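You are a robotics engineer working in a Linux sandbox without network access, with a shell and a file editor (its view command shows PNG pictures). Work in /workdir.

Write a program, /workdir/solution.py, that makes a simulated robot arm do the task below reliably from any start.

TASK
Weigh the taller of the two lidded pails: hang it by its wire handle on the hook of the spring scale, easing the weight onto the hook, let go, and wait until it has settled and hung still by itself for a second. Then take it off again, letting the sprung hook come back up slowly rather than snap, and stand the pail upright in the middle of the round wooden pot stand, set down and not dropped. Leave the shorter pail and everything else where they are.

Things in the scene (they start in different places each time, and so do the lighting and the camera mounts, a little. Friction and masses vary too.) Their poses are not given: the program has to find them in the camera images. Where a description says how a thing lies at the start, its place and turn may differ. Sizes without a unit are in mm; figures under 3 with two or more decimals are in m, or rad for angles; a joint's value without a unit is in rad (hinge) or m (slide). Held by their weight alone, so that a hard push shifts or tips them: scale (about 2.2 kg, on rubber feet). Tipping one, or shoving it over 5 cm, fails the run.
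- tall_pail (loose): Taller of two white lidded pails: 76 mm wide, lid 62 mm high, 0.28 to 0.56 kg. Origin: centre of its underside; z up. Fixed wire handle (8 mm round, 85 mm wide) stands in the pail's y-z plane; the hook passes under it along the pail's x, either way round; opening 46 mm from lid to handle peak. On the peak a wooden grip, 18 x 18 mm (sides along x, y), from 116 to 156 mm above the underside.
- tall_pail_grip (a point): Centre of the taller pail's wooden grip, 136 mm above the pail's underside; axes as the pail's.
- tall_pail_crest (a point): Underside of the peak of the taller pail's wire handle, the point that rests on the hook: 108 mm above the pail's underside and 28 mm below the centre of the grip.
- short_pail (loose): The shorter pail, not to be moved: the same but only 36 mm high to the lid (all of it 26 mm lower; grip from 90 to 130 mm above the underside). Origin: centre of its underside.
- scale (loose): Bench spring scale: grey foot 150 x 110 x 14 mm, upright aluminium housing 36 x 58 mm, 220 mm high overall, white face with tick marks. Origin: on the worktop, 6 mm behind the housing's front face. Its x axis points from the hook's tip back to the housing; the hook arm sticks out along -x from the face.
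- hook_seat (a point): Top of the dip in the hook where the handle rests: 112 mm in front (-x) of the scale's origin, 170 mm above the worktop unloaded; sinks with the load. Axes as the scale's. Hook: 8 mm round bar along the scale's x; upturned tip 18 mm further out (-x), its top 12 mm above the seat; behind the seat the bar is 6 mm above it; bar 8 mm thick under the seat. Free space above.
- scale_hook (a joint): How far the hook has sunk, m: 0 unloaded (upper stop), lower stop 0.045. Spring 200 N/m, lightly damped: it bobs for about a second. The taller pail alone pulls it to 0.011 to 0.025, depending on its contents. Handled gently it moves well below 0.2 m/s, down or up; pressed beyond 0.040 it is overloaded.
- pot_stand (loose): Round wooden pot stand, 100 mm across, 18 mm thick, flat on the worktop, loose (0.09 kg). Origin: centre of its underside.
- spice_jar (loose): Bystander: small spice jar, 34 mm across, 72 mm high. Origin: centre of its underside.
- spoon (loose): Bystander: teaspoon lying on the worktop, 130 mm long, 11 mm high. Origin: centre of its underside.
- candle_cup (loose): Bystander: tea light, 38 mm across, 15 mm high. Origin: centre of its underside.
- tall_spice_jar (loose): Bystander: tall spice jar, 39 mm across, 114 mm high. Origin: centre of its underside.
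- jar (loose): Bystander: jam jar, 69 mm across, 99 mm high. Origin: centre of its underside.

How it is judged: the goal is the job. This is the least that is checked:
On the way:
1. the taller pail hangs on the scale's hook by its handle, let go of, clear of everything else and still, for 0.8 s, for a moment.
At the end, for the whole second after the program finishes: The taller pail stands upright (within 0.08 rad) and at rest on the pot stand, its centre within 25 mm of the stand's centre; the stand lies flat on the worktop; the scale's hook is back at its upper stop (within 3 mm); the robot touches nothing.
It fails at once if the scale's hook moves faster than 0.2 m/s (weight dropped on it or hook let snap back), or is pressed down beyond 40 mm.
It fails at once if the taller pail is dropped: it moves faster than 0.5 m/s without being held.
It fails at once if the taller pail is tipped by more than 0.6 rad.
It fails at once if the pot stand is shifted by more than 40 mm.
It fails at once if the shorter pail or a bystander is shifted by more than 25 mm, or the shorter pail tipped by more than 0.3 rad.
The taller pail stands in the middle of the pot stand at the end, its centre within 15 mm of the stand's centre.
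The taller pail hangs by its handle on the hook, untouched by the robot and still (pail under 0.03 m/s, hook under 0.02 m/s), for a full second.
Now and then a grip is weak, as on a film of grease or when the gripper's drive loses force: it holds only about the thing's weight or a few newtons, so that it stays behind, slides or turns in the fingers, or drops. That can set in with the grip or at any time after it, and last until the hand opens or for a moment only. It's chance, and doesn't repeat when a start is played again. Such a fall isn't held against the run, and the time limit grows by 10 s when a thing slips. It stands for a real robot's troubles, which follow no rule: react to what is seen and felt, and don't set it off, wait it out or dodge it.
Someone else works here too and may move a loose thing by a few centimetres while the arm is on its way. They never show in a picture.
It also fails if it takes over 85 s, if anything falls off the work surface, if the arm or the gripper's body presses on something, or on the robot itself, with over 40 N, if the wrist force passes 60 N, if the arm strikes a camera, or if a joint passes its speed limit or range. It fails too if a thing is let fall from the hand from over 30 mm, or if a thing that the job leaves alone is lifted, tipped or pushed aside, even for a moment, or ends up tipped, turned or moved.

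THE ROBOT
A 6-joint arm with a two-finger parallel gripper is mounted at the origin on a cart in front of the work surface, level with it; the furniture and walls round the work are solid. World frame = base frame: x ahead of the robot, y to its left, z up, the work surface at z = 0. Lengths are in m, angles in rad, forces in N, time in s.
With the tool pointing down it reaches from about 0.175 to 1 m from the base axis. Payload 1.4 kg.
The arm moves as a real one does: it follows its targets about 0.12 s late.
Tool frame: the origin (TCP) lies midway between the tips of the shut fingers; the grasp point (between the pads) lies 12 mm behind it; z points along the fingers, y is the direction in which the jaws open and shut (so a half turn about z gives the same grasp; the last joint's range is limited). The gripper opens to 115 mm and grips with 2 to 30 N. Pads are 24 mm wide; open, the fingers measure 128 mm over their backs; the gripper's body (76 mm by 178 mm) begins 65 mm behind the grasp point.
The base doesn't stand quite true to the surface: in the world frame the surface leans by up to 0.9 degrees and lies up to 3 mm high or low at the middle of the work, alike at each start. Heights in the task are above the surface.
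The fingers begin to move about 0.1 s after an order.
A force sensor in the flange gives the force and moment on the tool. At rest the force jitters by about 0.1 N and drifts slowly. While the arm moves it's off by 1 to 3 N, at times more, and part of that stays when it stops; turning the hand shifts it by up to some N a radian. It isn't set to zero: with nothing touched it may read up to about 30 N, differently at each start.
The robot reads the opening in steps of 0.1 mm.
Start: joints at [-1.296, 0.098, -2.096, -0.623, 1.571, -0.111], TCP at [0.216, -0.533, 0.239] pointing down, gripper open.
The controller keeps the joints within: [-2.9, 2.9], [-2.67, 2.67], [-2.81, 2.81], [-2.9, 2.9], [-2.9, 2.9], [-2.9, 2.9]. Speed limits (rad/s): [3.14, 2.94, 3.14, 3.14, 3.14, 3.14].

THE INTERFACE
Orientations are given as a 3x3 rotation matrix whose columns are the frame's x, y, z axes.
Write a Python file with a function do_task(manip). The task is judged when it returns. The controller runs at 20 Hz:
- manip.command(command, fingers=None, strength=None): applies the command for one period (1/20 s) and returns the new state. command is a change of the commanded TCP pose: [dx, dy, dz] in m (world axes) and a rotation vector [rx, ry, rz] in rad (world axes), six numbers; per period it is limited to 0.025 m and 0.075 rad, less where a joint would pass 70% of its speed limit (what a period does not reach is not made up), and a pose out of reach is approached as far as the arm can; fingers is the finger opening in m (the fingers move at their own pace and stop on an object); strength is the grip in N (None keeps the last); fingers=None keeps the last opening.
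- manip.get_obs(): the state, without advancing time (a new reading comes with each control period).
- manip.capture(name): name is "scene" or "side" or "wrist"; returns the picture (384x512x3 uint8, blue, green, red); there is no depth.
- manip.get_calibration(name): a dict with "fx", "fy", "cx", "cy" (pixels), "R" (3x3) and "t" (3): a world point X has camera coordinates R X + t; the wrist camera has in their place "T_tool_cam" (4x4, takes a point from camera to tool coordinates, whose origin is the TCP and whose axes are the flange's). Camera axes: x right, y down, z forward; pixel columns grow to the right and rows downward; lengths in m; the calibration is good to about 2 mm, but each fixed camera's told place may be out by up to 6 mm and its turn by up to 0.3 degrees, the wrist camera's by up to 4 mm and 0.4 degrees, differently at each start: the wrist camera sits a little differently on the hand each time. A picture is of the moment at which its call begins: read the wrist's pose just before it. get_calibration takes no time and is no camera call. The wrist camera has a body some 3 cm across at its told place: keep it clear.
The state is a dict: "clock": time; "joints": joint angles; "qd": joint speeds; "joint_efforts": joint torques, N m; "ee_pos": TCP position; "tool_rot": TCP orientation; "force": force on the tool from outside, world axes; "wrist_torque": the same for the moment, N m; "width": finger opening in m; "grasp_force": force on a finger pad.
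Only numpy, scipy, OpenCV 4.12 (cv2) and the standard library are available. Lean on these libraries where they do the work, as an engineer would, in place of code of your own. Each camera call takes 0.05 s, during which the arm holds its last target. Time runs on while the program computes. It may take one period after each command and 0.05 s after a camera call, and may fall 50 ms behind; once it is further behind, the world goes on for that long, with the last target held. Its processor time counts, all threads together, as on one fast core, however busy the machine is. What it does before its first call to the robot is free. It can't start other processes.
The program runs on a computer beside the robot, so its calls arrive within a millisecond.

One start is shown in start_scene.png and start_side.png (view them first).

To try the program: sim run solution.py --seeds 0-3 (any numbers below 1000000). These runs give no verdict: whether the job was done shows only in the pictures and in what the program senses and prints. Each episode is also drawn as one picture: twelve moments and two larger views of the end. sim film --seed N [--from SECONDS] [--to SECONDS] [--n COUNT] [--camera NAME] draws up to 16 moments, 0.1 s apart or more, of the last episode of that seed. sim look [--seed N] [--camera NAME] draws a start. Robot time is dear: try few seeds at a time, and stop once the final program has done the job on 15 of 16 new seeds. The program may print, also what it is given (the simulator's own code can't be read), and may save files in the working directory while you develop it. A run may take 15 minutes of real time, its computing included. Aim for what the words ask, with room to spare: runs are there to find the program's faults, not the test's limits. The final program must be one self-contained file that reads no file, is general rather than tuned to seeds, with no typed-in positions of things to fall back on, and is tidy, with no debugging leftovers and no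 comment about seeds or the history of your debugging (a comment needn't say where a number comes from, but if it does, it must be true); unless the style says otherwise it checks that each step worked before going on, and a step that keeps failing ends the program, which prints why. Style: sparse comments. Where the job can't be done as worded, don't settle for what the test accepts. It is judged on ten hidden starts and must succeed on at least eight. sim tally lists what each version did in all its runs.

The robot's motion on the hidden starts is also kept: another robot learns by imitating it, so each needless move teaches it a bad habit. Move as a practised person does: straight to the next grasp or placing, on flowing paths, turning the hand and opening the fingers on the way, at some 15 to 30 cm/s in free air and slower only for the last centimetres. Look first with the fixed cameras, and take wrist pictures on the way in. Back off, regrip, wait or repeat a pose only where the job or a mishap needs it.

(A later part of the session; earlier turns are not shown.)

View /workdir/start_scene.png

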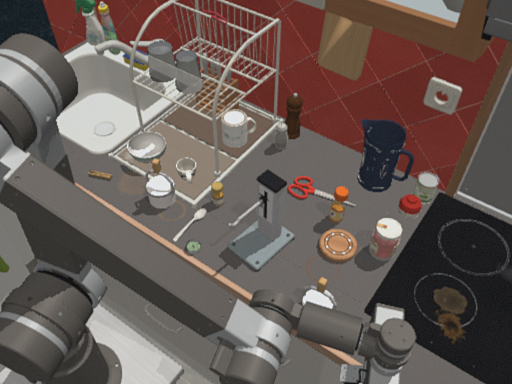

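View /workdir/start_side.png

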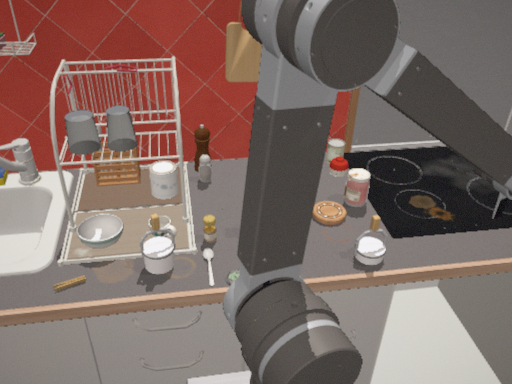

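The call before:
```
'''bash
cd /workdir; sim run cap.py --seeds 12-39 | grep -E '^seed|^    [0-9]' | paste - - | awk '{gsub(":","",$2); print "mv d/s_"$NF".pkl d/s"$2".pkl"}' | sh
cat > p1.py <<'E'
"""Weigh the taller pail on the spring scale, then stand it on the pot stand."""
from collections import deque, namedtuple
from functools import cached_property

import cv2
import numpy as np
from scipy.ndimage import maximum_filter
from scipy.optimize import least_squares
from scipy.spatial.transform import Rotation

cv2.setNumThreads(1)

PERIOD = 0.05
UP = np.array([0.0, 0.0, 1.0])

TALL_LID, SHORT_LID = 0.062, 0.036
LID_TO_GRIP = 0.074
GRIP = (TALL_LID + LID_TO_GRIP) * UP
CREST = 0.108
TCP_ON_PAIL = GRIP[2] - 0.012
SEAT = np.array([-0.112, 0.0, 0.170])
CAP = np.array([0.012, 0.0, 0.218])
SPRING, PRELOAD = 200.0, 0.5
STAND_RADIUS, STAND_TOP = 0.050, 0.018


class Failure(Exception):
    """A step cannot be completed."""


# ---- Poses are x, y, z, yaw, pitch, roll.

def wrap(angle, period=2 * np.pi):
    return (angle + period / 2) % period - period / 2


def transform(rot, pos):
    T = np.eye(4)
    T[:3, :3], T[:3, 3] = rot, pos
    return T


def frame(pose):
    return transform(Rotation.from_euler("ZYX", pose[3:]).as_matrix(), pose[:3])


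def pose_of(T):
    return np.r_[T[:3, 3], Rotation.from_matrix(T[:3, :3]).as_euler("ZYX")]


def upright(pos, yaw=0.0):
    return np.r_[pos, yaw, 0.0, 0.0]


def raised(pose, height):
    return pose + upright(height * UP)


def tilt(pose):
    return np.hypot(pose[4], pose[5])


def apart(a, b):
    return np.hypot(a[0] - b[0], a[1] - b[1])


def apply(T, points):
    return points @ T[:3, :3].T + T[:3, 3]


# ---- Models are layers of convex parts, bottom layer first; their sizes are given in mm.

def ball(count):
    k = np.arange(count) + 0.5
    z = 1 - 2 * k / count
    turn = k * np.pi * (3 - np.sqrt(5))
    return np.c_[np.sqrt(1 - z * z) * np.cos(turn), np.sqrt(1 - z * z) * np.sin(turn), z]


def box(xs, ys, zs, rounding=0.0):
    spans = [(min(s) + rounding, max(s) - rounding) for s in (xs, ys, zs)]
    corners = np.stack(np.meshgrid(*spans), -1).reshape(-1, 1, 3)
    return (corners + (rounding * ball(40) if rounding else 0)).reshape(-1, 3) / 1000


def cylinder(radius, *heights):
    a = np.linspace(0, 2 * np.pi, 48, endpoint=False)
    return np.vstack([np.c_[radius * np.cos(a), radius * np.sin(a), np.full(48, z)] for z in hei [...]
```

View /workdir/pics/a.png

```text
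0 0.75 scale [ 0.612 -0.017 -0.211] tall [-0.065 -0.162] 1.26 short [-0.218  0.277] stand [-0.08  -0.274]
     T0(0.51,-0.16,1.1)0.66 T0(0.84,0.23,1.3)0.44 T0(0.80,0.19,0.8)0.37 T0(0.77,0.29,0.3)0.41 T1(0.43,0.30,-0.7)0.47 T1(0.34,-0.19,-0.7)0.24 T1(0.86,0.06,1.1)0.34 T1(0.49,-0.27,0.2)0.24 S0(0.53,-0.15,0.9)0.52 S0(0.86,0.24,-1.5)0.43 S0(0.84,0.22,0.3)0.39 S0(0.82,0.32,0.5)0.35 S1(0.46,0.30,-0.6)0.67 S1(0.35,-0.21,-0.2)0.27 S1(0.91,0.06,1.1)0.33 S1(0.54,-0.29,-0.2)0.21 K0(0.62,-0.02,-0.2)0.67
1 0.57 scale [ 0.547 -0.019  0.52 ] tall [0.067 0.326] 0.42 short [-0.05  -0.227] stand [-0.172 -0.174]
     T0(0.60,-0.25,-0.0)0.61 T0(0.45,0.30,0.8)0.64 T0(0.83,0.22,1.3)0.47 T0(0.32,-0.23,-0.0)0.28 T1(0.44,0.30,0.9)0.68 T1(0.53,-0.29,-0.7)0.27 T1(0.34,-0.16,-0.5)0.25 T1(0.87,0.06,1.1)0.25 S0(0.46,0.32,0.8)0.50 S0(0.62,-0.24,0.0)0.65 S0(0.86,0.25,1.3)0.43 S0(0.32,-0.22,0.3)0.19 S1(0.47,0.30,0.9)0.60 S1(0.38,-0.18,-0.8)0.28 S1(0.56,-0.30,-1.1)0.29 S1(0.92,0.05,1.1)0.32 K0(0.56,-0.01,0.5)0.65
2 0.73 scale [ 0.542 -0.184 -0.778] tall [ 0.048 -0.141] 0.4 short [ 0.133 -0.026] stand [-0.384  0.279]
     T0(0.59,-0.30,-0.5)0.61 T0(0.47,-0.32,-0.4)0.64 T0(0.83,0.23,1.4)0.43 T0(0.80,0.20,1.0)0.38 T1(0.48,-0.32,-0.4)0.67 T1(0.58,-0.28,-0.5)0.62 T1(0.84,0.07,1.1)0.26 T1(0.92,-0.41,0.9)0.31 S0(0.61,-0.30,-0.5)0.71 S0(0.49,-0.31,-0.4)0.58 S0(0.86,0.25,1.3)0.38 S0(0.84,0.23,0.2)0.36 S1(0.51,-0.33,-0.4)0.53 S1(0.62,-0.29,-0.5)0.68 S1(0.89,0.07,-1.2)0.33 S1(0.97,-0.43,0.8)0.31 K0(0.55,-0.19,-0.8)0.70
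3 0.77 scale [ 0.554 -0.123 -0.224] tall [ 0.131 -0.057] 1.06 short [-0.039 -0.224] stand [-0.173  0.23 ]
     T0(0.67,-0.21,0.8)0.68 T0(0.83,0.22,1.3)0.51 T0(0.45,-0.34,-0.0)0.45 T0(0.81,0.28,-1.1)0.44 T1(0.44,-0.32,0.0)0.59 T1(0.47,0.08,-0.3)0.24 T1(0.92,-0.42,0.9)0.36 T1(0.73,0.10,1.0)0.26 S0(0.69,-0.20,0.7)0.58 S0(0.47,-0.33,0.0)0.49 S0(0.86,0.24,1.4)0.48 S0(0.91,0.27,1.3)0.39 S1(0.47,-0.33,0.0)0.56 S1(0.51,0.08,-0.4)0.25 S1(0.96,-0.44,0.9)0.32 S1(0.77,0.10,1.0)0.23 K0(0.57,-0.13,-0.2)0.64
4 0.78 scale [ 0.597 -0.028  0.001] tall [-0.152  0.245] -0.04 short [ 0.002 -0.256] stand [-0.085 -0.168]
     T0(0.58,-0.29,0.0)0.64 T0(0.45,0.22,0.0)0.63 T0(0.82,0.22,1.4)0.51 T0(0.88,0.25,0.0)0.43 T1(0.35,-0.16,0.1)0.24 T1(0.56,-0.27,0.1)0.66 T1(0.44,0.22,-0.0)0.66 T1(0.82,0.08,0.9)0.29 S0(0.60,-0.29,0.1)0.70 S0(0.46,0.23,0.1)0.61 S0(0.85,0.24,-1.7)0.43 S0(0.91,0.28,0.4)0.41 S1(0.60,-0.28,0.1)0.71 S1(0.38,-0.15,-0.4)0.24 S1(0.47,0.22,-0.1)0.54 S1(0.87,0.06,-1.1)0.30 K0(0.61,-0.03,0.0)0.68
5 0.81 scale [ 0.543 -0.088 -0.479] tall [ 0.073 -0.169] -1.13 short [-0.23   0.211] stand [ 0.145 -0.024]
     T0(0.54,-0.22,1.1)0.22 T0(0.53,-0.27,-1.6)0.64 T0(0.42,0.18,-0.2)0.58 T0(0.60,-0.33,-0.2)0.22 T1(0.53,-0.27,-1.6)0.69 T1(0.40,0.21,-0.3)0.50 T1(0.42,0.09,-1.0)0.24 T1(0.21,-0.36,-0.6)0.12 S0(0.56,-0.22,0.7)0.29 S0(0.55,-0.27,-1.6)0.50 S0(0.44,0.20,-0.2)0.68 S0(0.85,0.25,-1.7)0.41 S1(0.56,-0.29,-1.6)0.53 S1(0.43,0.21,-0.2)0.65 S1(0.46,0.08,-0.6)0.27 S1(0.23,-0.38,-0.9)0.12 K0(0.55,-0.09,-0.5)0.69
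6 0.80 scale [ 0.625 -0.03   0.198] tall [-0.079  0.351] -0.52 short [-0.194 -0.272] stand [-0.157 -0.125]
     T0(0.48,0.30,-0.3)0.72 T0(0.47,-0.34,0.5)0.64 T0(0.84,0.23,-1.6)0.40 T0(0.80,0.29,0.4)0.43 T1(0.46,-0.32,0.5)0.58 T1(0.35,-0.15,-0.2)0.27 T1(0.48,0.30,-0.3)0.58 T1(0.52,-0.29,-0.3)0.22 S0(0.49,0.32,-0.3)0.63 S0(0.49,-0.33,0.5)0.72 S0(0.85,0.25,1.3)0.39 S0(0.92,0.28,1.3)0.42 S1(0.49,-0.34,0.5)0.60 S1(0.51,0.30,-0.2)0.53 S1(0.39,-0.16,-0.3)0.26 S1(0.56,-0.32,-0.5)0.24 K0(0.64,-0.03,0.2)0.69
7 0.79 scale [ 0.594 -0.057 -0.104] tall [-0.004 -0.282] -0.35 short [-0.136 -0.228] stand [-0.193  0.327]
     T0(0.56,-0.34,-0.5)0.69 T0(0.79,-0.02,-0.6)0.16 T0(0.83,0.22,1.3)0.41 T0(0.42,-0.29,-0.0)0.43 T1(0.56,-0.33,-0.4)0.66 T1(0.40,-0.26,0.1)0.60 T1(0.53,-0.21,-0.1)0.20 T1(0.40,-0.47,0.5)0.17 S0(0.58,-0.33,-0.4)0.57 S0(0.82,0.01,-1.5)0.20 S0(0.85,0.25,-1.6)0.42 S0(0.43,-0.28,0.0)0.43 S1(0.60,-0.35,-0.4)0.54 S1(0.43,-0.27,0.1)0.65 S1(0.57,-0.23,-0.5)0.22 S1(0.48,0.06,1.4)0.23 K0(0.61,-0.06,-0.1)0.73
8 0.80 scale [ 0.647 -0.011 -0.309] tall [-0.253  0.101] -0.51 short [ 0.021 -0.244] stand [-0.102 -0.374]
     T0(0.57,-0.26,0.4)0.63 T0(0.81,-0.00,-1.0)0.15 T0(0.44,0.16,-0.8)0.60 T0(0.84,0.22,0.5)0.38 T1(0.43,0.16,-0.8)0.67 T1(0.55,-0.24,0.6)0.35 T1(0.82,0.07,-1.7)0.31 T1(0.20,0.42,1.2)0.07 S0(0.59,-0.25,0.4)0.71 S0(0.84,0.01,-1.0)0.15 S0(0.46,0.18,-0.8)0.51 S0(0.86,0.24,0.5)0.36 S1(0.46,0.16,-0.8)0.54 S1(0.59,-0.26,0.6)0.36 S1(0.25,0.43,0.3)0.11 S1(0.25,0.47,0.4)0.09 K0(0.66,-0.01,-0.3)0.62
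9 0.79 scale [ 0.651 -0.071  0.138] tall [-0.137  0.397] 0.44 short [-0.24  -0.186] stand [-0.192 -0.051]
     T0(0.47,0.30,0.6)0.59 T0(0.43,-0.30,-0.4)0.50 T0(0.83,0.23,1.3)0.49 T0(0.62,-0.26,1.3)0.21 T1(0.40,-0.27,-0.2)0.57 T1(0.45,0.31,0.5)0.56 T1(0.43,0.08,1.3)0.23 T1(0.39,-0.48,0.2)0.16 S0(0.48,0.32,0.6)0.56 S0(0.44,-0.29,-0.4)0.53 S0(0.86,0.25,-1.7)0.40 S0(0.63,-0.27,-0.6)0.21 S1(0.48,0.31,0.4)0.56 S1(0.43,-0.28,-0.2)0.64 S1(0.48,0.08,-1.2)0.24 S1(0.91,0.07,1.1)0.28 K0(0.66,-0.07,0.1)0.74
10 0.78 scale [ 0.591 -0.082 -0.17 ] tall [ 0.111 -0.09 ] 1.1 short [-0.133 -0.258] stand [-0.178  0.284]
     T0(0.69,-0.19,0.9)0.63 T0(0.84,0.23,0.7)0.41 T0(0.82,0.29,-1.1)0.41 T0(0.92,0.07,-1.2)0.36 T1(0.39,-0.30,0.1)0.59 T1(0.82,0.09,-1.7)0.30 T1(0.50,-0.28,-0.2)0.15 T1(0.43,0.07,1.1)0.21 S0(0.71,-0.18,1.1)0.45 S0(0.86,0.25,-1.6)0.42 S0(0.85,0.32,-1.0)0.44 S0(0.94,0.08,-1.3)0.36 S1(0.42,-0.31,0.1)0.65 S1(0.88,0.07,1.0)0.28 S1(0.54,-0.30,-0.2)0.14 S1(0.46,0.06,1.0)0.21 K0(0.60,-0.08,-0.2)0.75
11 0.80 scale [ 0.523 -0.136 -0.501] tall [ 0.15  -0.051] -0.19 short [-0.298  0.337] stand [ 0.053 -0.153]
     T0(0.63,-0.25,-0.7)0.72 T0(0.40,0.27,-0.2)0.60 T0(0.82,0.22,1.3)0.50 T0(0.80,0.28,-0.8)0.43 T1(0.40,0.30,-0.3)0.57 T1(0.84,0.08,0.9)0.25 T1(0.65,-0.25,0.7)0.43 T1(0.92,-0.41,0.9)0.30 S0(0.42,0.30,-0.2)0.66 S0(0.65,-0.25,-0.7)0.64 S0(0.85,0.24,1.3)0.47 S0(0.90,0.27,1.3)0.46 S1(0.43,0.31,-0.2)0.60 S1(0.90,0.07,1.0)0.26 S1(0.68,-0.27,-1.1)0.36 S1(0.84,0.09,-1.5)0.26 K0(0.53,-0.14,-0.5)0.60
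12 1.04 scale [ 0.531 -0.085 -0.261] tall [-0.19   0.289] -0.78 short [ 0.142 -0.062] stand [ 0.072 -0.204]
     T0(0.63,-0.19,0.3)0.61 T0(0.83,0.22,1.4)0.47 T0(0.89,0.26,0.2)0.52 T0(0.81,0.28,-0.8)0.40 T1(0.40,-0.22,-0.8)0.19 T1(0.42,0.24,-1.0)0.70 T1(0.40,-0.49,0.5)0.19 T1(0.93,-0.42,1.5)0.31 S0(0.65,-0.18,0.4)0.70 S0(0.85,0.24,1.4)0.44 S0(0.92,0.27,0.0)0.43 S0(0.83,0.30,-0.5)0.43 S1(0.42,-0.24,-0.3)0.17 S1(0.45,0.25,-1.0)0.59 S1(0.59,-0.24,0.4)0.29 S1(0.96,-0.43,0.9)0.31 K0(0.76,-0.03,-1.9)0.22 K0(0.70,-0.30,1.5)0.21 K0(0.19,-0.21,1.7)0.26 K0(0.54,-0.09,-0.3)0.62
13 0.54 scale [ 0.63  -0.044  0.198] tall [-0.122  0.361] -0.85 short [-0.151 -0.236] stand [-0.195 -0.108]
     T0(0.51,-0.31,0.3)0.64 T0(0.44,0.29,-0.6)0.64 T0(0.83,0.23,-1.7)0.47 T0(0.81,0.19,0.8)0.37 T1(0.49,-0.29,0.3)0.60 T1(0.43,0.29,-0.7)0.65 T1(0.90,-0.42,0.9)0.30 T1(0.87,0.06,1.1)0.32 S0(0.53,-0.31,0.3)0.70 S0(0.46,0.31,-0.6)0.58 S0(0.86,0.25,1.4)0.41 S0(0.91,0.27,1.3)0.40 S1(0.46,0.29,-0.6)0.58 S1(0.53,-0.30,0.3)0.65 S1(0.95,-0.43,0.9)0.30 S1(0.92,0.06,1.1)0.36 K0(0.64,-0.04,0.2)0.64
14 0.53 scale [ 0.649 -0.064  0.177] tall [-0.22  -0.245] 0.99 short [-0.074 -0.197] stand [-0.134  0.369]
     T0(0.59,-0.28,-0.7)0.57 T0(0.48,-0.34,1.2)0.65 T0(0.84,0.24,-1.6)0.43 T0(0.89,0.26,1.2)0.48 T1(0.48,-0.34,1.2)0.66 T1(0.57,-0.26,-0.7)0.43 T1(0.83,0.07,-1.1)0.28 T1(0.41,0.06,1.2)0.27 S0(0.61,-0.27,-0.7)0.61 S0(0.49,-0.34,1.2)0.59 S0(0.86,0.26,-1.6)0.35 S0(0.80,0.32,0.2)0.34 S1(0.51,-0.36,1.2)0.51 S1(0.61,-0.27,-0.8)0.46 S1(0.88,0.06,1.0)0.30 S1(0.44,0.05,1.2)0.25 K0(0.66,-0.06,0.2)0.67
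15 0.53 scale [ 0.568 -0.103 -0.444] tall [ 0.011 -0.141] -0.66 short [-0.254  0.261] stand [ 0.14  -0.072]
     T0(0.52,-0.24,-1.1)0.68 T0(0.44,0.22,0.3)0.57 T0(0.84,0.22,1.3)0.47 T0(0.89,0.25,1.3)0.50 T1(0.51,-0.23,-1.1)0.66 T1(0.41,0.24,0.4)0.47 T1(0.41,0.09,-1.6)0.25 T1(0.90,-0.41,0.9)0.32 S0(0.54,-0.23,-1.1)0.52 S0(0.46,0.24,0.3)0.67 S0(0.86,0.25,-1.6)0.40 S0(0.85,0.22,0.7)0.40 S1(0.55,-0.24,-1.1)0.56 S1(0.44,0.24,0.4)0.66 S1(0.43,0.09,-1.3)0.25 S1(0.95,-0.43,0.9)0.33 K0(0.58,-0.11,-0.4)0.71
16 0.56 scale [ 0.594 -0.028  0.216] tall [-0.105  0.198] -0.95 short [-0.076 -0.266] stand [-0.211 -0.208]
     T0(0.56,-0.31,-0.1)0.60 T0(0.45,0.14,-0.7)0.67 T0(0.84,0.23,1.4)0.45 T0(0.89,0.26,0.1)0.46 T1(0.54,-0.29,-0.0)0.66 T1(0.45,0.14,-0.8)0.60 T1(0.26,-0.20,-0.4)0.22 T1(0.40,0.07,-1.5)0.29 S0(0.57,-0.30,-0.2)0.63 S0(0.46,0.16,-0.7)0.61 S0(0.86,0.25,-1.6)0.37 S0(0.92,0.28,1.3)0.43 S1(0.58,-0.31,-0.1)0.65 S1(0.48,0.14,-0.7)0.52 S1(0.29,-0.21,-0.3)0.19 S1(0.44,0.08,-1.1)0.27 K0(0.61,-0.03,0.2)0.72
17 0.63 scale [ 0.599 -0.08   0.037] tall [-0.044 -0.251] -0.74 short [-0.173  0.29 ] stand [-0.146 -0.187]
     T0(0.57,-0.33,-0.7)0.72 T0(0.41,0.19,-0.2)0.59 T0(0.84,0.23,1.2)0.46 T0(0.80,0.20,1.1)0.40 T1(0.56,-0.34,-0.7)0.62 T1(0.38,0.20,-0.2)0.55 T1(0.22,0.45,0.3)0.09 T1(0.57,0.38,0.3)0.28 S0(0.42,0.20,-0.2)0.66 S0(0.58,-0.32,-0.7)0.57 S0(0.85,0.25,-1.5)0.40 S0(0.85,0.23,0.7)0.37 S1(0.60,-0.35,-0.7)0.48 S1(0.41,0.20,0.3)0.49 S1(0.24,0.20,-0.0)0.11 S1(0.24,-0.40,-0.9)0.15 K0(0.61,-0.08,0.0)0.62
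18 0.52 scale [ 0.608 -0.077  0.237] tall [-0.082 -0.238] 1.4 short [-0.227 -0.227] stand [-0.053  0.376]
     T0(0.59,-0.33,-1.5)0.64 T0(0.84,0.22,1.4)0.51 T0(0.43,-0.36,0.2)0.44 T0(0.78,0.29,1.3)0.39 T1(0.58,-0.32,-1.5)0.61 T1(0.41,-0.33,0.3)0.63 T1(0.83,0.09,1.2)0.34 T1(0.34,0.24,0.3)0.26 S0(0.60,-0.33,-1.5)0.53 S0(0.86,0.24,1.4)0.46 S0(0.44,-0.36,0.2)0.50 S0(0.82,0.31,0.4)0.41 S1(0.62,-0.34,-1.5)0.58 S1(0.44,-0.35,0.2)0.60 S1(0.87,0.09,1.3)0.32 S1(0.36,0.24,0.5)0.29 K0(0.62,-0.07,0.2)0.65
19 0.51 scale [ 0.592 -0.117 -0.285] tall [-0.283  0.331] 0.26 short [ 0.058 -0.164] stand [-0.111 -0.174]
     T0(0.58,-0.30,-0.1)0.55 T0(0.41,0.28,-0.0)0.58 T0(0.82,0.23,1.4)0.49 T0(0.79,0.19,1.1)0.43 T1(0.57,-0.27,-0.1)0.61 T1(0.42,0.29,-0.0)0.57 T1(0.83,0.08,0.9)0.29 T1(0.89,0.06,1.0)0.31 S0(0.59,-0.29,-0.1)0.63 S0(0.42,0.30,-0.0)0.52 S0(0.84,0.25,1.4)0.44 S0(0.84,0.22,0.9)0.34 S1(0.61,-0.29,-0.1)0.67 S1(0.45,0.29,0.0)0.47 S1(0.89,0.07,1.0)0.32 S1(0.96,-0.43,0.9)0.35 K0(0.60,-0.12,-0.3)0.70
20 0.51 scale [0.688 0.013 0.418] tall [-0.39  -0.269] 0.02 short [-0.257 -0.257] stand [-0.143  0.259]
     T0(0.54,-0.33,-0.0)0.59 T0(0.84,0.23,-1.7)0.49 T0(0.82,0.29,-0.7)0.42 T0(0.86,0.03,-1.1)0.24 T1(0.44,-0.39,0.4)0.60 T1(0.53,-0.31,0.0)0.59 T1(0.89,0.06,1.0)0.43 T1(0.92,-0.42,0.9)0.27 S0(0.56,-0.33,-0.0)0.66 S0(0.87,0.25,1.4)0.42 S0(0.84,0.31,-0.7)0.43 S0(0.88,0.04,-1.0)0.22 S1(0.47,-0.41,0.4)0.43 S1(0.56,-0.33,0.0)0.60 S1(0.93,0.05,1.0)0.45 S1(0.98,-0.44,0.9)0.26 K0(0.70,0.02,0.4)0.55
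21 0.53 scale [ 0.532 -0.155 -0.546] tall [ 0.021 -0.125] -0.16 short [ 0.033 -0.289] stand [-0.306  0.356]
     T0(0.49,-0.27,-0.7)0.71 T0(0.40,0.19,1.0)0.18 T0(0.84,0.23,1.3)0.50 T0(0.87,-0.00,1.0)0.17 T1(0.38,-0.40,-0.0)0.60 T1(0.46,-0.27,-0.6)0.61 T1(0.32,0.27,0.2)0.22 T1(0.38,-0.48,0.2)0.24 S0(0.50,-0.27,-0.7)0.55 S0(0.41,0.21,0.9)0.19 S0(0.86,0.25,1.3)0.41 S0(0.88,0.02,-0.4)0.19 S1(0.41,-0.42,-0.1)0.67 S1(0.49,-0.29,-0.5)0.58 S1(0.35,0.27,0.2)0.26 S1(0.96,-0.44,1.6)0.30 K0(0.54,-0.16,-0.5)0.69
22 0.57 scale [ 0.642 -0.19  -0.319] tall [-0.165 -0.076] 0.0 short [-0.343  0.375] stand [-0.023 -0.141]
     T0(0.42,0.25,-0.7)0.55 T0(0.82,0.22,1.3)0.47 T0(0.46,-0.21,-0.3)0.61 T0(0.87,0.25,1.3)0.49 T1(0.46,-0.21,-0.2)0.59 T1(0.41,-0.25,0.4)0.22 T1(0.41,0.07,-1.0)0.21 T1(0.40,0.27,-0.7)0.50 S0(0.43,0.27,-0.7)0.63 S0(0.85,0.24,1.3)0.46 S0(0.48,-0.20,-0.3)0.54 S0(0.90,0.27,1.2)0.44 S1(0.49,-0.22,-0.2)0.49 S1(0.44,-0.26,0.4)0.20 S1(0.44,0.07,1.3)0.19 S1(0.43,0.28,-0.7)0.66 K0(0.65,-0.19,-0.3)0.64
23 0.82 scale [ 0.646  0.028 -0.035] tall [ 0.011 -0.261] -1.51 short [-0.195  0.257] stand [-0.173 -0.375]
     T0(0.65,-0.23,-1.5)0.69 T0(0.45,0.27,-0.2)0.54 T0(0.83,0.23,1.3)0.41 T0(0.81,0.30,-0.6)0.33 T1(0.42,0.29,-0.3)0.55 T1(0.83,0.08,1.2)0.40 T1(0.21,-0.36,-0.8)0.16 T1(0.22,0.43,0.3)0.09 S0(0.67,-0.22,-1.6)0.54 S0(0.47,0.29,-0.2)0.67 S0(0.86,0.25,1.3)0.43 S0(0.85,0.23,0.7)0.34 S1(0.45,0.29,-0.2)0.64 S1(0.87,0.06,-1.0)0.43 S1(0.24,-0.38,-1.1)0.16 S1(0.24,0.45,0.3)0.10 K0(0.66,0.03,-0.0)0.59
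24 0.68 scale [ 0.593 -0.085 -0.086] tall [-0.178 -0.171] -0.19 short [-0.155  0.271] stand [-0.031 -0.218]
     T0(0.44,0.19,-0.1)0.66 T0(0.82,0.22,-1.7)0.44 T0(0.44,-0.31,0.2)0.28 T0(0.47,-0.36,-1.5)0.28 T1(0.40,-0.24,-0.3)0.67 T1(0.44,0.19,-0.1)0.58 T1(0.92,-0.42,0.9)0.33 T1(0.45,0.08,1.3)0.23 S0(0.45,0.20,-0.0)0.68 S0(0.85,0.24,1.3)0.43 S0(0.49,-0.36,0.9)0.19 S0(0.45,-0.32,0.4)0.33 S1(0.43,-0.25,-0.3)0.63 S1(0.47,0.19,-0.2)0.53 S1(0.97,-0.44,0.9)0.37 S1(0.48,0.07,1.3)0.24 K0(0.61,-0.09,-0.1)0.64
25 0.60 scale [ 0.603 -0.033 -0.072] tall [-0.05  -0.189] -1.55 short [-0.142 -0.364] stand [-0.196  0.228]
     T0(0.54,-0.22,-1.6)0.75 T0(0.83,0.22,1.3)0.47 T0(0.80,0.18,0.1)0.42 T0(0.81,0.28,-1.1)0.38 T1(0.40,-0.37,0.4)0.58 T1(0.54,-0.21,-1.7)0.59 T1(0.27,0.22,0.3)0.18 T1(0.89,0.06,1.1)0.31 S0(0.55,-0.21,-1.6)0.64 S0(0.85,0.24,1.3)0.46 S0(0.84,0.21,0.8)0.39 S0(0.83,0.30,-1.1)0.44 S1(0.43,-0.39,0.4)0.64 S1(0.57,-0.22,-1.6)0.53 S1(0.28,0.22,0.4)0.23 S1(0.93,0.06,1.1)0.32 K0(0.61,-0.03,-0.1)0.61
26 0.59 scale [ 0.545 -0.082 -0.045] tall [ 0.035 -0.167] -0.77 short [-0.123  0.365] stand [-0.065 -0.249]
     T0(0.57,-0.25,-0.8)0.62 T0(0.42,0.27,-0.0)0.57 T0(0.83,0.23,-1.5)0.38 T0(0.80,0.29,-0.8)0.43 T1(0.57,-0.25,-0.8)0.59 T1(0.41,0.28,-0.0)0.50 T1(0.34,-0.24,-0.4)0.23 T1(0.91,-0.41,0.9)0.34 S0(0.59,-0.24,-0.8)0.53 S0(0.44,0.29,-0.0)0.60 S0(0.85,0.25,1.3)0.44 S0(0.83,0.31,-0.8)0.43 S1(0.61,-0.27,-0.8)0.55 S1(0.44,0.29,-0.0)0.59 S1(0.36,-0.24,-0.3)0.26 S1(0.95,-0.43,0.9)0.34 K0(0.56,-0.08,-0.0)0.61
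27 0.54 scale [ 0.559 -0.178 -0.617] tall [-0.334  0.326] 0.24 short [ 0.131 -0.059] stand [-0.07  -0.141]
     T0(0.62,-0.31,-0.2)0.62 T0(0.48,0.28,-0.4)0.65 T0(0.83,0.23,-1.7)0.46 T0(0.88,0.25,1.3)0.50 T1(0.47,0.28,-0.4)0.64 T1(0.59,-0.29,-0.2)0.60 T1(0.90,-0.42,0.9)0.32 T1(0.26,-0.21,-0.4)0.19 S0(0.64,-0.30,-0.1)0.64 S0(0.50,0.30,-0.4)0.63 S0(0.85,0.25,0.5)0.35 S0(0.91,0.29,0.6)0.42 S1(0.50,0.29,-0.3)0.58 S1(0.63,-0.30,-0.2)0.62 S1(0.95,-0.44,0.9)0.30 S1(0.28,-0.21,-0.3)0.22 K0(0.57,-0.18,-0.6)0.68
28 0.58 scale [ 0.631 -0.087  0.024] tall [-0.067 -0.129] -0.76 short [-0.2   -0.212] stand [-0.199  0.324]
     T0(0.82,0.22,1.4)0.50 T0(0.57,-0.22,-0.7)0.67 T0(0.42,-0.31,0.5)0.47 T0(0.88,0.25,1.3)0.51 T1(0.40,-0.28,0.6)0.58 T1(0.51,-0.28,-0.5)0.24 T1(0.26,0.22,0.1)0.18 T1(0.90,-0.41,0.9)0.33 S0(0.85,0.24,1.4)0.46 S0(0.58,-0.21,-0.7)0.58 S0(0.44,-0.31,0.5)0.55 S0(0.91,0.28,0.4)0.40 S1(0.44,-0.30,0.6)0.62 S1(0.54,-0.30,-0.9)0.23 S1(0.95,-0.43,0.9)0.34 S1(0.28,0.24,0.1)0.20 K0(0.64,-0.09,0.0)0.69
29 0.54 scale [ 0.617 -0.083 -0.378] tall [ 0.05 -0.13] -0.75 short [-0.273  0.188] stand [-0.102 -0.299]
     T0(0.43,0.17,0.2)0.59 T0(0.62,-0.22,-1.1)0.63 T0(0.84,0.22,-1.6)0.48 T0(0.78,0.29,1.3)0.36 T1(0.81,0.08,0.8)0.28 T1(0.39,0.20,0.4)0.51 T1(0.26,-0.26,-0.5)0.25 T1(0.40,-0.22,-0.5)0.17 S0(0.44,0.19,0.3)0.61 S0(0.63,-0.21,-1.1)0.56 S0(0.86,0.24,1.3)0.44 S0(0.83,0.30,-0.6)0.41 S1(0.42,0.20,0.3)0.60 S1(0.87,0.06,-1.2)0.28 S1(0.28,-0.27,-0.5)0.21 S1(0.78,0.09,0.5)0.24 K0(0.63,-0.09,-0.4)0.74
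30 0.50 scale [ 0.572 -0.14   0.248] tall [0.01  0.443] -0.74 short [-0.172 -0.116] stand [-0.019 -0.14 ]
     T0(0.48,0.29,-0.5)0.70 T0(0.84,0.22,-1.7)0.51 T0(0.42,-0.30,0.1)0.35 T0(0.89,0.25,1.3)0.49 T1(0.42,-0.21,-0.5)0.28 T1(0.47,0.30,-0.5)0.58 T1(0.40,-0.28,0.1)0.60 T1(0.88,0.08,1.1)0.30 S0(0.49,0.31,-0.5)0.60 S0(0.86,0.24,1.4)0.48 S0(0.43,-0.30,-0.0)0.32 S0(0.92,0.27,0.3)0.47 S1(0.50,0.30,-0.4)0.54 S1(0.43,-0.29,0.1)0.60 S1(0.45,-0.23,-0.3)0.26 S1(0.90,0.06,0.7)0.26 K0(0.58,-0.14,0.2)0.63
31 0.50 scale [ 0.651 -0.093 -0.013] tall [-0.125 -0.191] -0.2 short [-0.212 -0.272] stand [-0.195  0.282]
     T0(0.41,0.08,-1.3)0.27 T0(0.53,-0.28,-0.2)0.64 T0(0.83,0.23,1.3)0.40 T0(0.49,0.01,-0.3)0.13 T1(0.52,-0.28,-0.2)0.70 T1(0.40,-0.34,0.7)0.61 T1(0.49,-0.31,1.1)0.30 T1(0.32,0.17,0.3)0.26 S0(0.42,0.09,-1.3)0.29 S0(0.54,-0.27,-0.2)0.52 S0(0.85,0.25,1.3)0.40 S0(0.50,0.02,-0.3)0.16 S1(0.55,-0.30,-0.6)0.50 S1(0.44,-0.36,0.7)0.66 S1(0.53,-0.33,1.1)0.32 S1(0.35,0.17,0.3)0.33 K0(0.66,-0.09,-0.0)0.70
32 0.55 scale [ 0.555 -0.066 -0.327] tall [ 0.002 -0.162] -0.39 short [ 0.141 -0.173] stand [-0.205  0.321]
     T0(0.39,0.18,1.0)0.20 T0(0.50,-0.22,-0.7)0.64 T0(0.61,-0.29,0.2)0.59 T0(0.83,0.22,1.3)0.47 T1(0.32,0.28,0.2)0.20 T1(0.50,-0.22,0.1)0.47 T1(0.88,0.06,1.1)0.29 T1(0.60,-0.26,0.3)0.53 S0(0.40,0.19,1.0)0.20 S0(0.52,-0.22,-0.7)0.56 S0(0.63,-0.28,0.3)0.72 S0(0.85,0.24,1.3)0.38 S1(0.54,-0.23,-0.6)0.44 S1(0.36,0.28,-0.3)0.27 S1(0.92,0.06,1.1)0.32 S1(0.64,-0.27,0.2)0.57 K0(0.57,-0.07,-0.3)0.72
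33 0.53 scale [ 0.58  -0.148 -0.095] tall [ 0.005 -0.12 ] 1.27 short [-0.14  -0.203] stand [-0.16   0.246]
     T0(0.58,-0.27,1.2)0.64 T0(0.84,0.22,1.3)0.50 T0(0.81,0.28,-0.8)0.44 T0(0.83,0.31,1.3)0.38 T1(0.39,-0.32,-0.3)0.59 T1(0.57,-0.26,1.2)0.72 T1(0.86,0.06,0.8)0.24 T1(0.90,-0.42,0.9)0.33 S0(0.60,-0.27,1.1)0.53 S0(0.86,0.24,1.4)0.45 S0(0.91,0.27,1.3)0.41 S0(0.84,0.30,-1.1)0.42 S1(0.42,-0.34,-0.2)0.56 S1(0.60,-0.28,1.2)0.62 S1(0.86,0.06,1.0)0.31 S1(0.94,-0.43,0.9)0.33 K0(0.59,-0.15,-0.1)0.73
34 0.56 scale [ 0.526 -0.027 -0.142] tall [ 0.048 -0.26 ] -1.54 short [-0.14   0.319] stand [ 0.127 -0.165]
     T0(0.54,-0.29,1.5)0.64 T0(0.42,0.29,0.2)0.61 T0(0.83,0.23,1.4)0.46 T0(0.61,-0.31,-0.3)0.23 T1(0.53,-0.29,1.4)0.62 T1(0.40,0.31,-0.1)0.47 T1(0.42,0.09,-1.6)0.24 T1(0.73,0.09,0.6)0.28 S0(0.56,-0.28,-1.5)0.48 S0(0.44,0.31,0.2)0.65 S0(0.54,-0.22,0.0)0.26 S0(0.85,0.25,-1.6)0.41 S1(0.57,-0.31,1.4)0.50 S1(0.43,0.31,0.0)0.64 S1(0.45,0.09,-1.6)0.27 S1(0.78,0.09,0.5)0.28 K0(0.54,-0.03,-0.1)0.67
35 0.62 scale [ 0.571 -0.095 -0.175] tall [-0.209  0.331] -0.36 short [-0.099 -0.134] stand [-0.05  -0.238]
     T0(0.44,-0.23,-0.6)0.51 T0(0.43,0.26,-0.5)0.61 T0(0.84,0.21,1.3)0.49 T0(0.81,0.27,-1.0)0.43 T1(0.42,0.27,-0.5)0.54 T1(0.41,-0.19,-0.7)0.53 T1(0.35,-0.24,-1.0)0.26 T1(0.81,0.08,1.1)0.30 S0(0.46,-0.22,-0.6)0.54 S0(0.44,0.28,-0.6)0.55 S0(0.85,0.23,0.4)0.33 S0(0.84,0.30,-0.5)0.44 S1(0.44,0.28,-0.5)0.50 S1(0.44,-0.20,-0.7)0.62 S1(0.36,-0.25,-0.8)0.24 S1(0.86,0.07,0.9)0.33 K0(0.58,-0.10,-0.2)0.64
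36 0.76 scale [0.667 0.018 0.444] tall [-0.067  0.294] -0.53 short [-0.332 -0.246] stand [-0.154 -0.279]
     T0(0.48,0.26,-0.1)0.70 T0(0.84,0.23,1.3)0.45 T0(0.46,-0.35,0.2)0.54 T0(0.81,0.20,1.0)0.37 T1(0.44,-0.33,0.3)0.65 T1(0.48,-0.25,-0.1)0.20 T1(0.48,0.26,-0.1)0.57 T1(0.88,-0.38,-1.1)0.32 S0(0.50,0.28,-0.1)0.62 S0(0.86,0.25,1.2)0.38 S0(0.47,-0.34,0.2)0.59 S0(0.85,0.23,0.9)0.38 S1(0.47,-0.35,0.2)0.68 S1(0.51,0.26,0.1)0.52 S1(0.50,-0.25,-0.5)0.18 S1(0.92,-0.40,-1.0)0.37 K0(0.68,0.02,0.4)0.74
37 0.67 scale [ 0.547 -0.158  0.167] tall [-0.123 -0.184] 0.57 short [-0.046  0.43 ] stand [-0.006 -0.139]
     T0(0.83,0.22,1.3)0.43 T0(0.45,-0.36,0.7)0.46 T0(0.88,0.25,1.3)0.46 T0(0.78,0.29,0.7)0.37 T1(0.46,-0.36,0.7)0.64 T1(0.41,-0.22,-0.3)0.21 T1(0.40,0.26,0.1)0.54 T1(0.83,0.08,-1.7)0.32 S0(0.85,0.24,1.4)0.45 S0(0.47,-0.36,0.6)0.46 S0(0.91,0.28,0.6)0.44 S0(0.82,0.31,0.5)0.42 S1(0.49,-0.38,0.7)0.54 S1(0.43,-0.24,-0.4)0.17 S1(0.43,0.26,-0.1)0.62 S1(0.89,0.06,-1.1)0.35 K0(0.56,-0.16,0.2)0.65
38 0.55 scale [ 0.538 -0.076 -0.025] tall [-0.065  0.262] -0.0 short [ 0.025 -0.207] stand [-0.075 -0.137]
     T0(0.48,0.18,-0.0)0.72 T0(0.54,-0.29,-0.5)0.67 T0(0.83,0.21,1.2)0.42 T0(0.88,0.24,1.4)0.51 T1(0.48,0.19,-0.2)0.61 T1(0.52,-0.27,-0.4)0.67 T1(0.32,-0.12,-0.4)0.21 T1(0.40,0.03,-0.6)0.26 S0(0.49,0.20,-0.0)0.63 S0(0.56,-0.29,-0.5)0.73 S0(0.85,0.23,0.7)0.37 S0(0.90,0.26,1.3)0.43 S1(0.51,0.19,-0.1)0.47 S1(0.56,-0.28,-0.4)0.69 S1(0.34,-0.13,-0.2)0.27 S1(0.46,0.04,-0.5)0.33 K0(0.55,-0.08,-0.0)0.67
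39 0.54 scale [ 0.555 -0.088 -0.168] tall [-0.138  0.362] -0.28 short [ 0.077 -0.139] stand [-0.01  -0.217]
     T0(0.59,-0.25,0.4)0.65 T0(0.48,0.29,-0.4)0.64 T0(0.84,0.22,1.3)0.51 T0(0.89,0.25,1.3)0.47 T1(0.36,-0.22,-0.7)0.19 T1(0.87,0.07,1.0)0.19 T1(0.92,-0.42,0.9)0.34 T1(0.82,0.08,0.9)0.32 S0(0.61,-0.24,0.4)0.69 S0(0.49,0.31,-0.4)0.57 S0(0.87,0.24,1.3)0.45 S0(0.86,0.22,0.9)0.32 S1(0.39,-0.23,-0.7)0.18 S1(0.89,0.06,1.1)0.25 S1(0.96,-0.44,0.9)0.32 S1(0.78,0.10,1.0)0.22 K0(0.57,-0.09,-0.2)0.62
```

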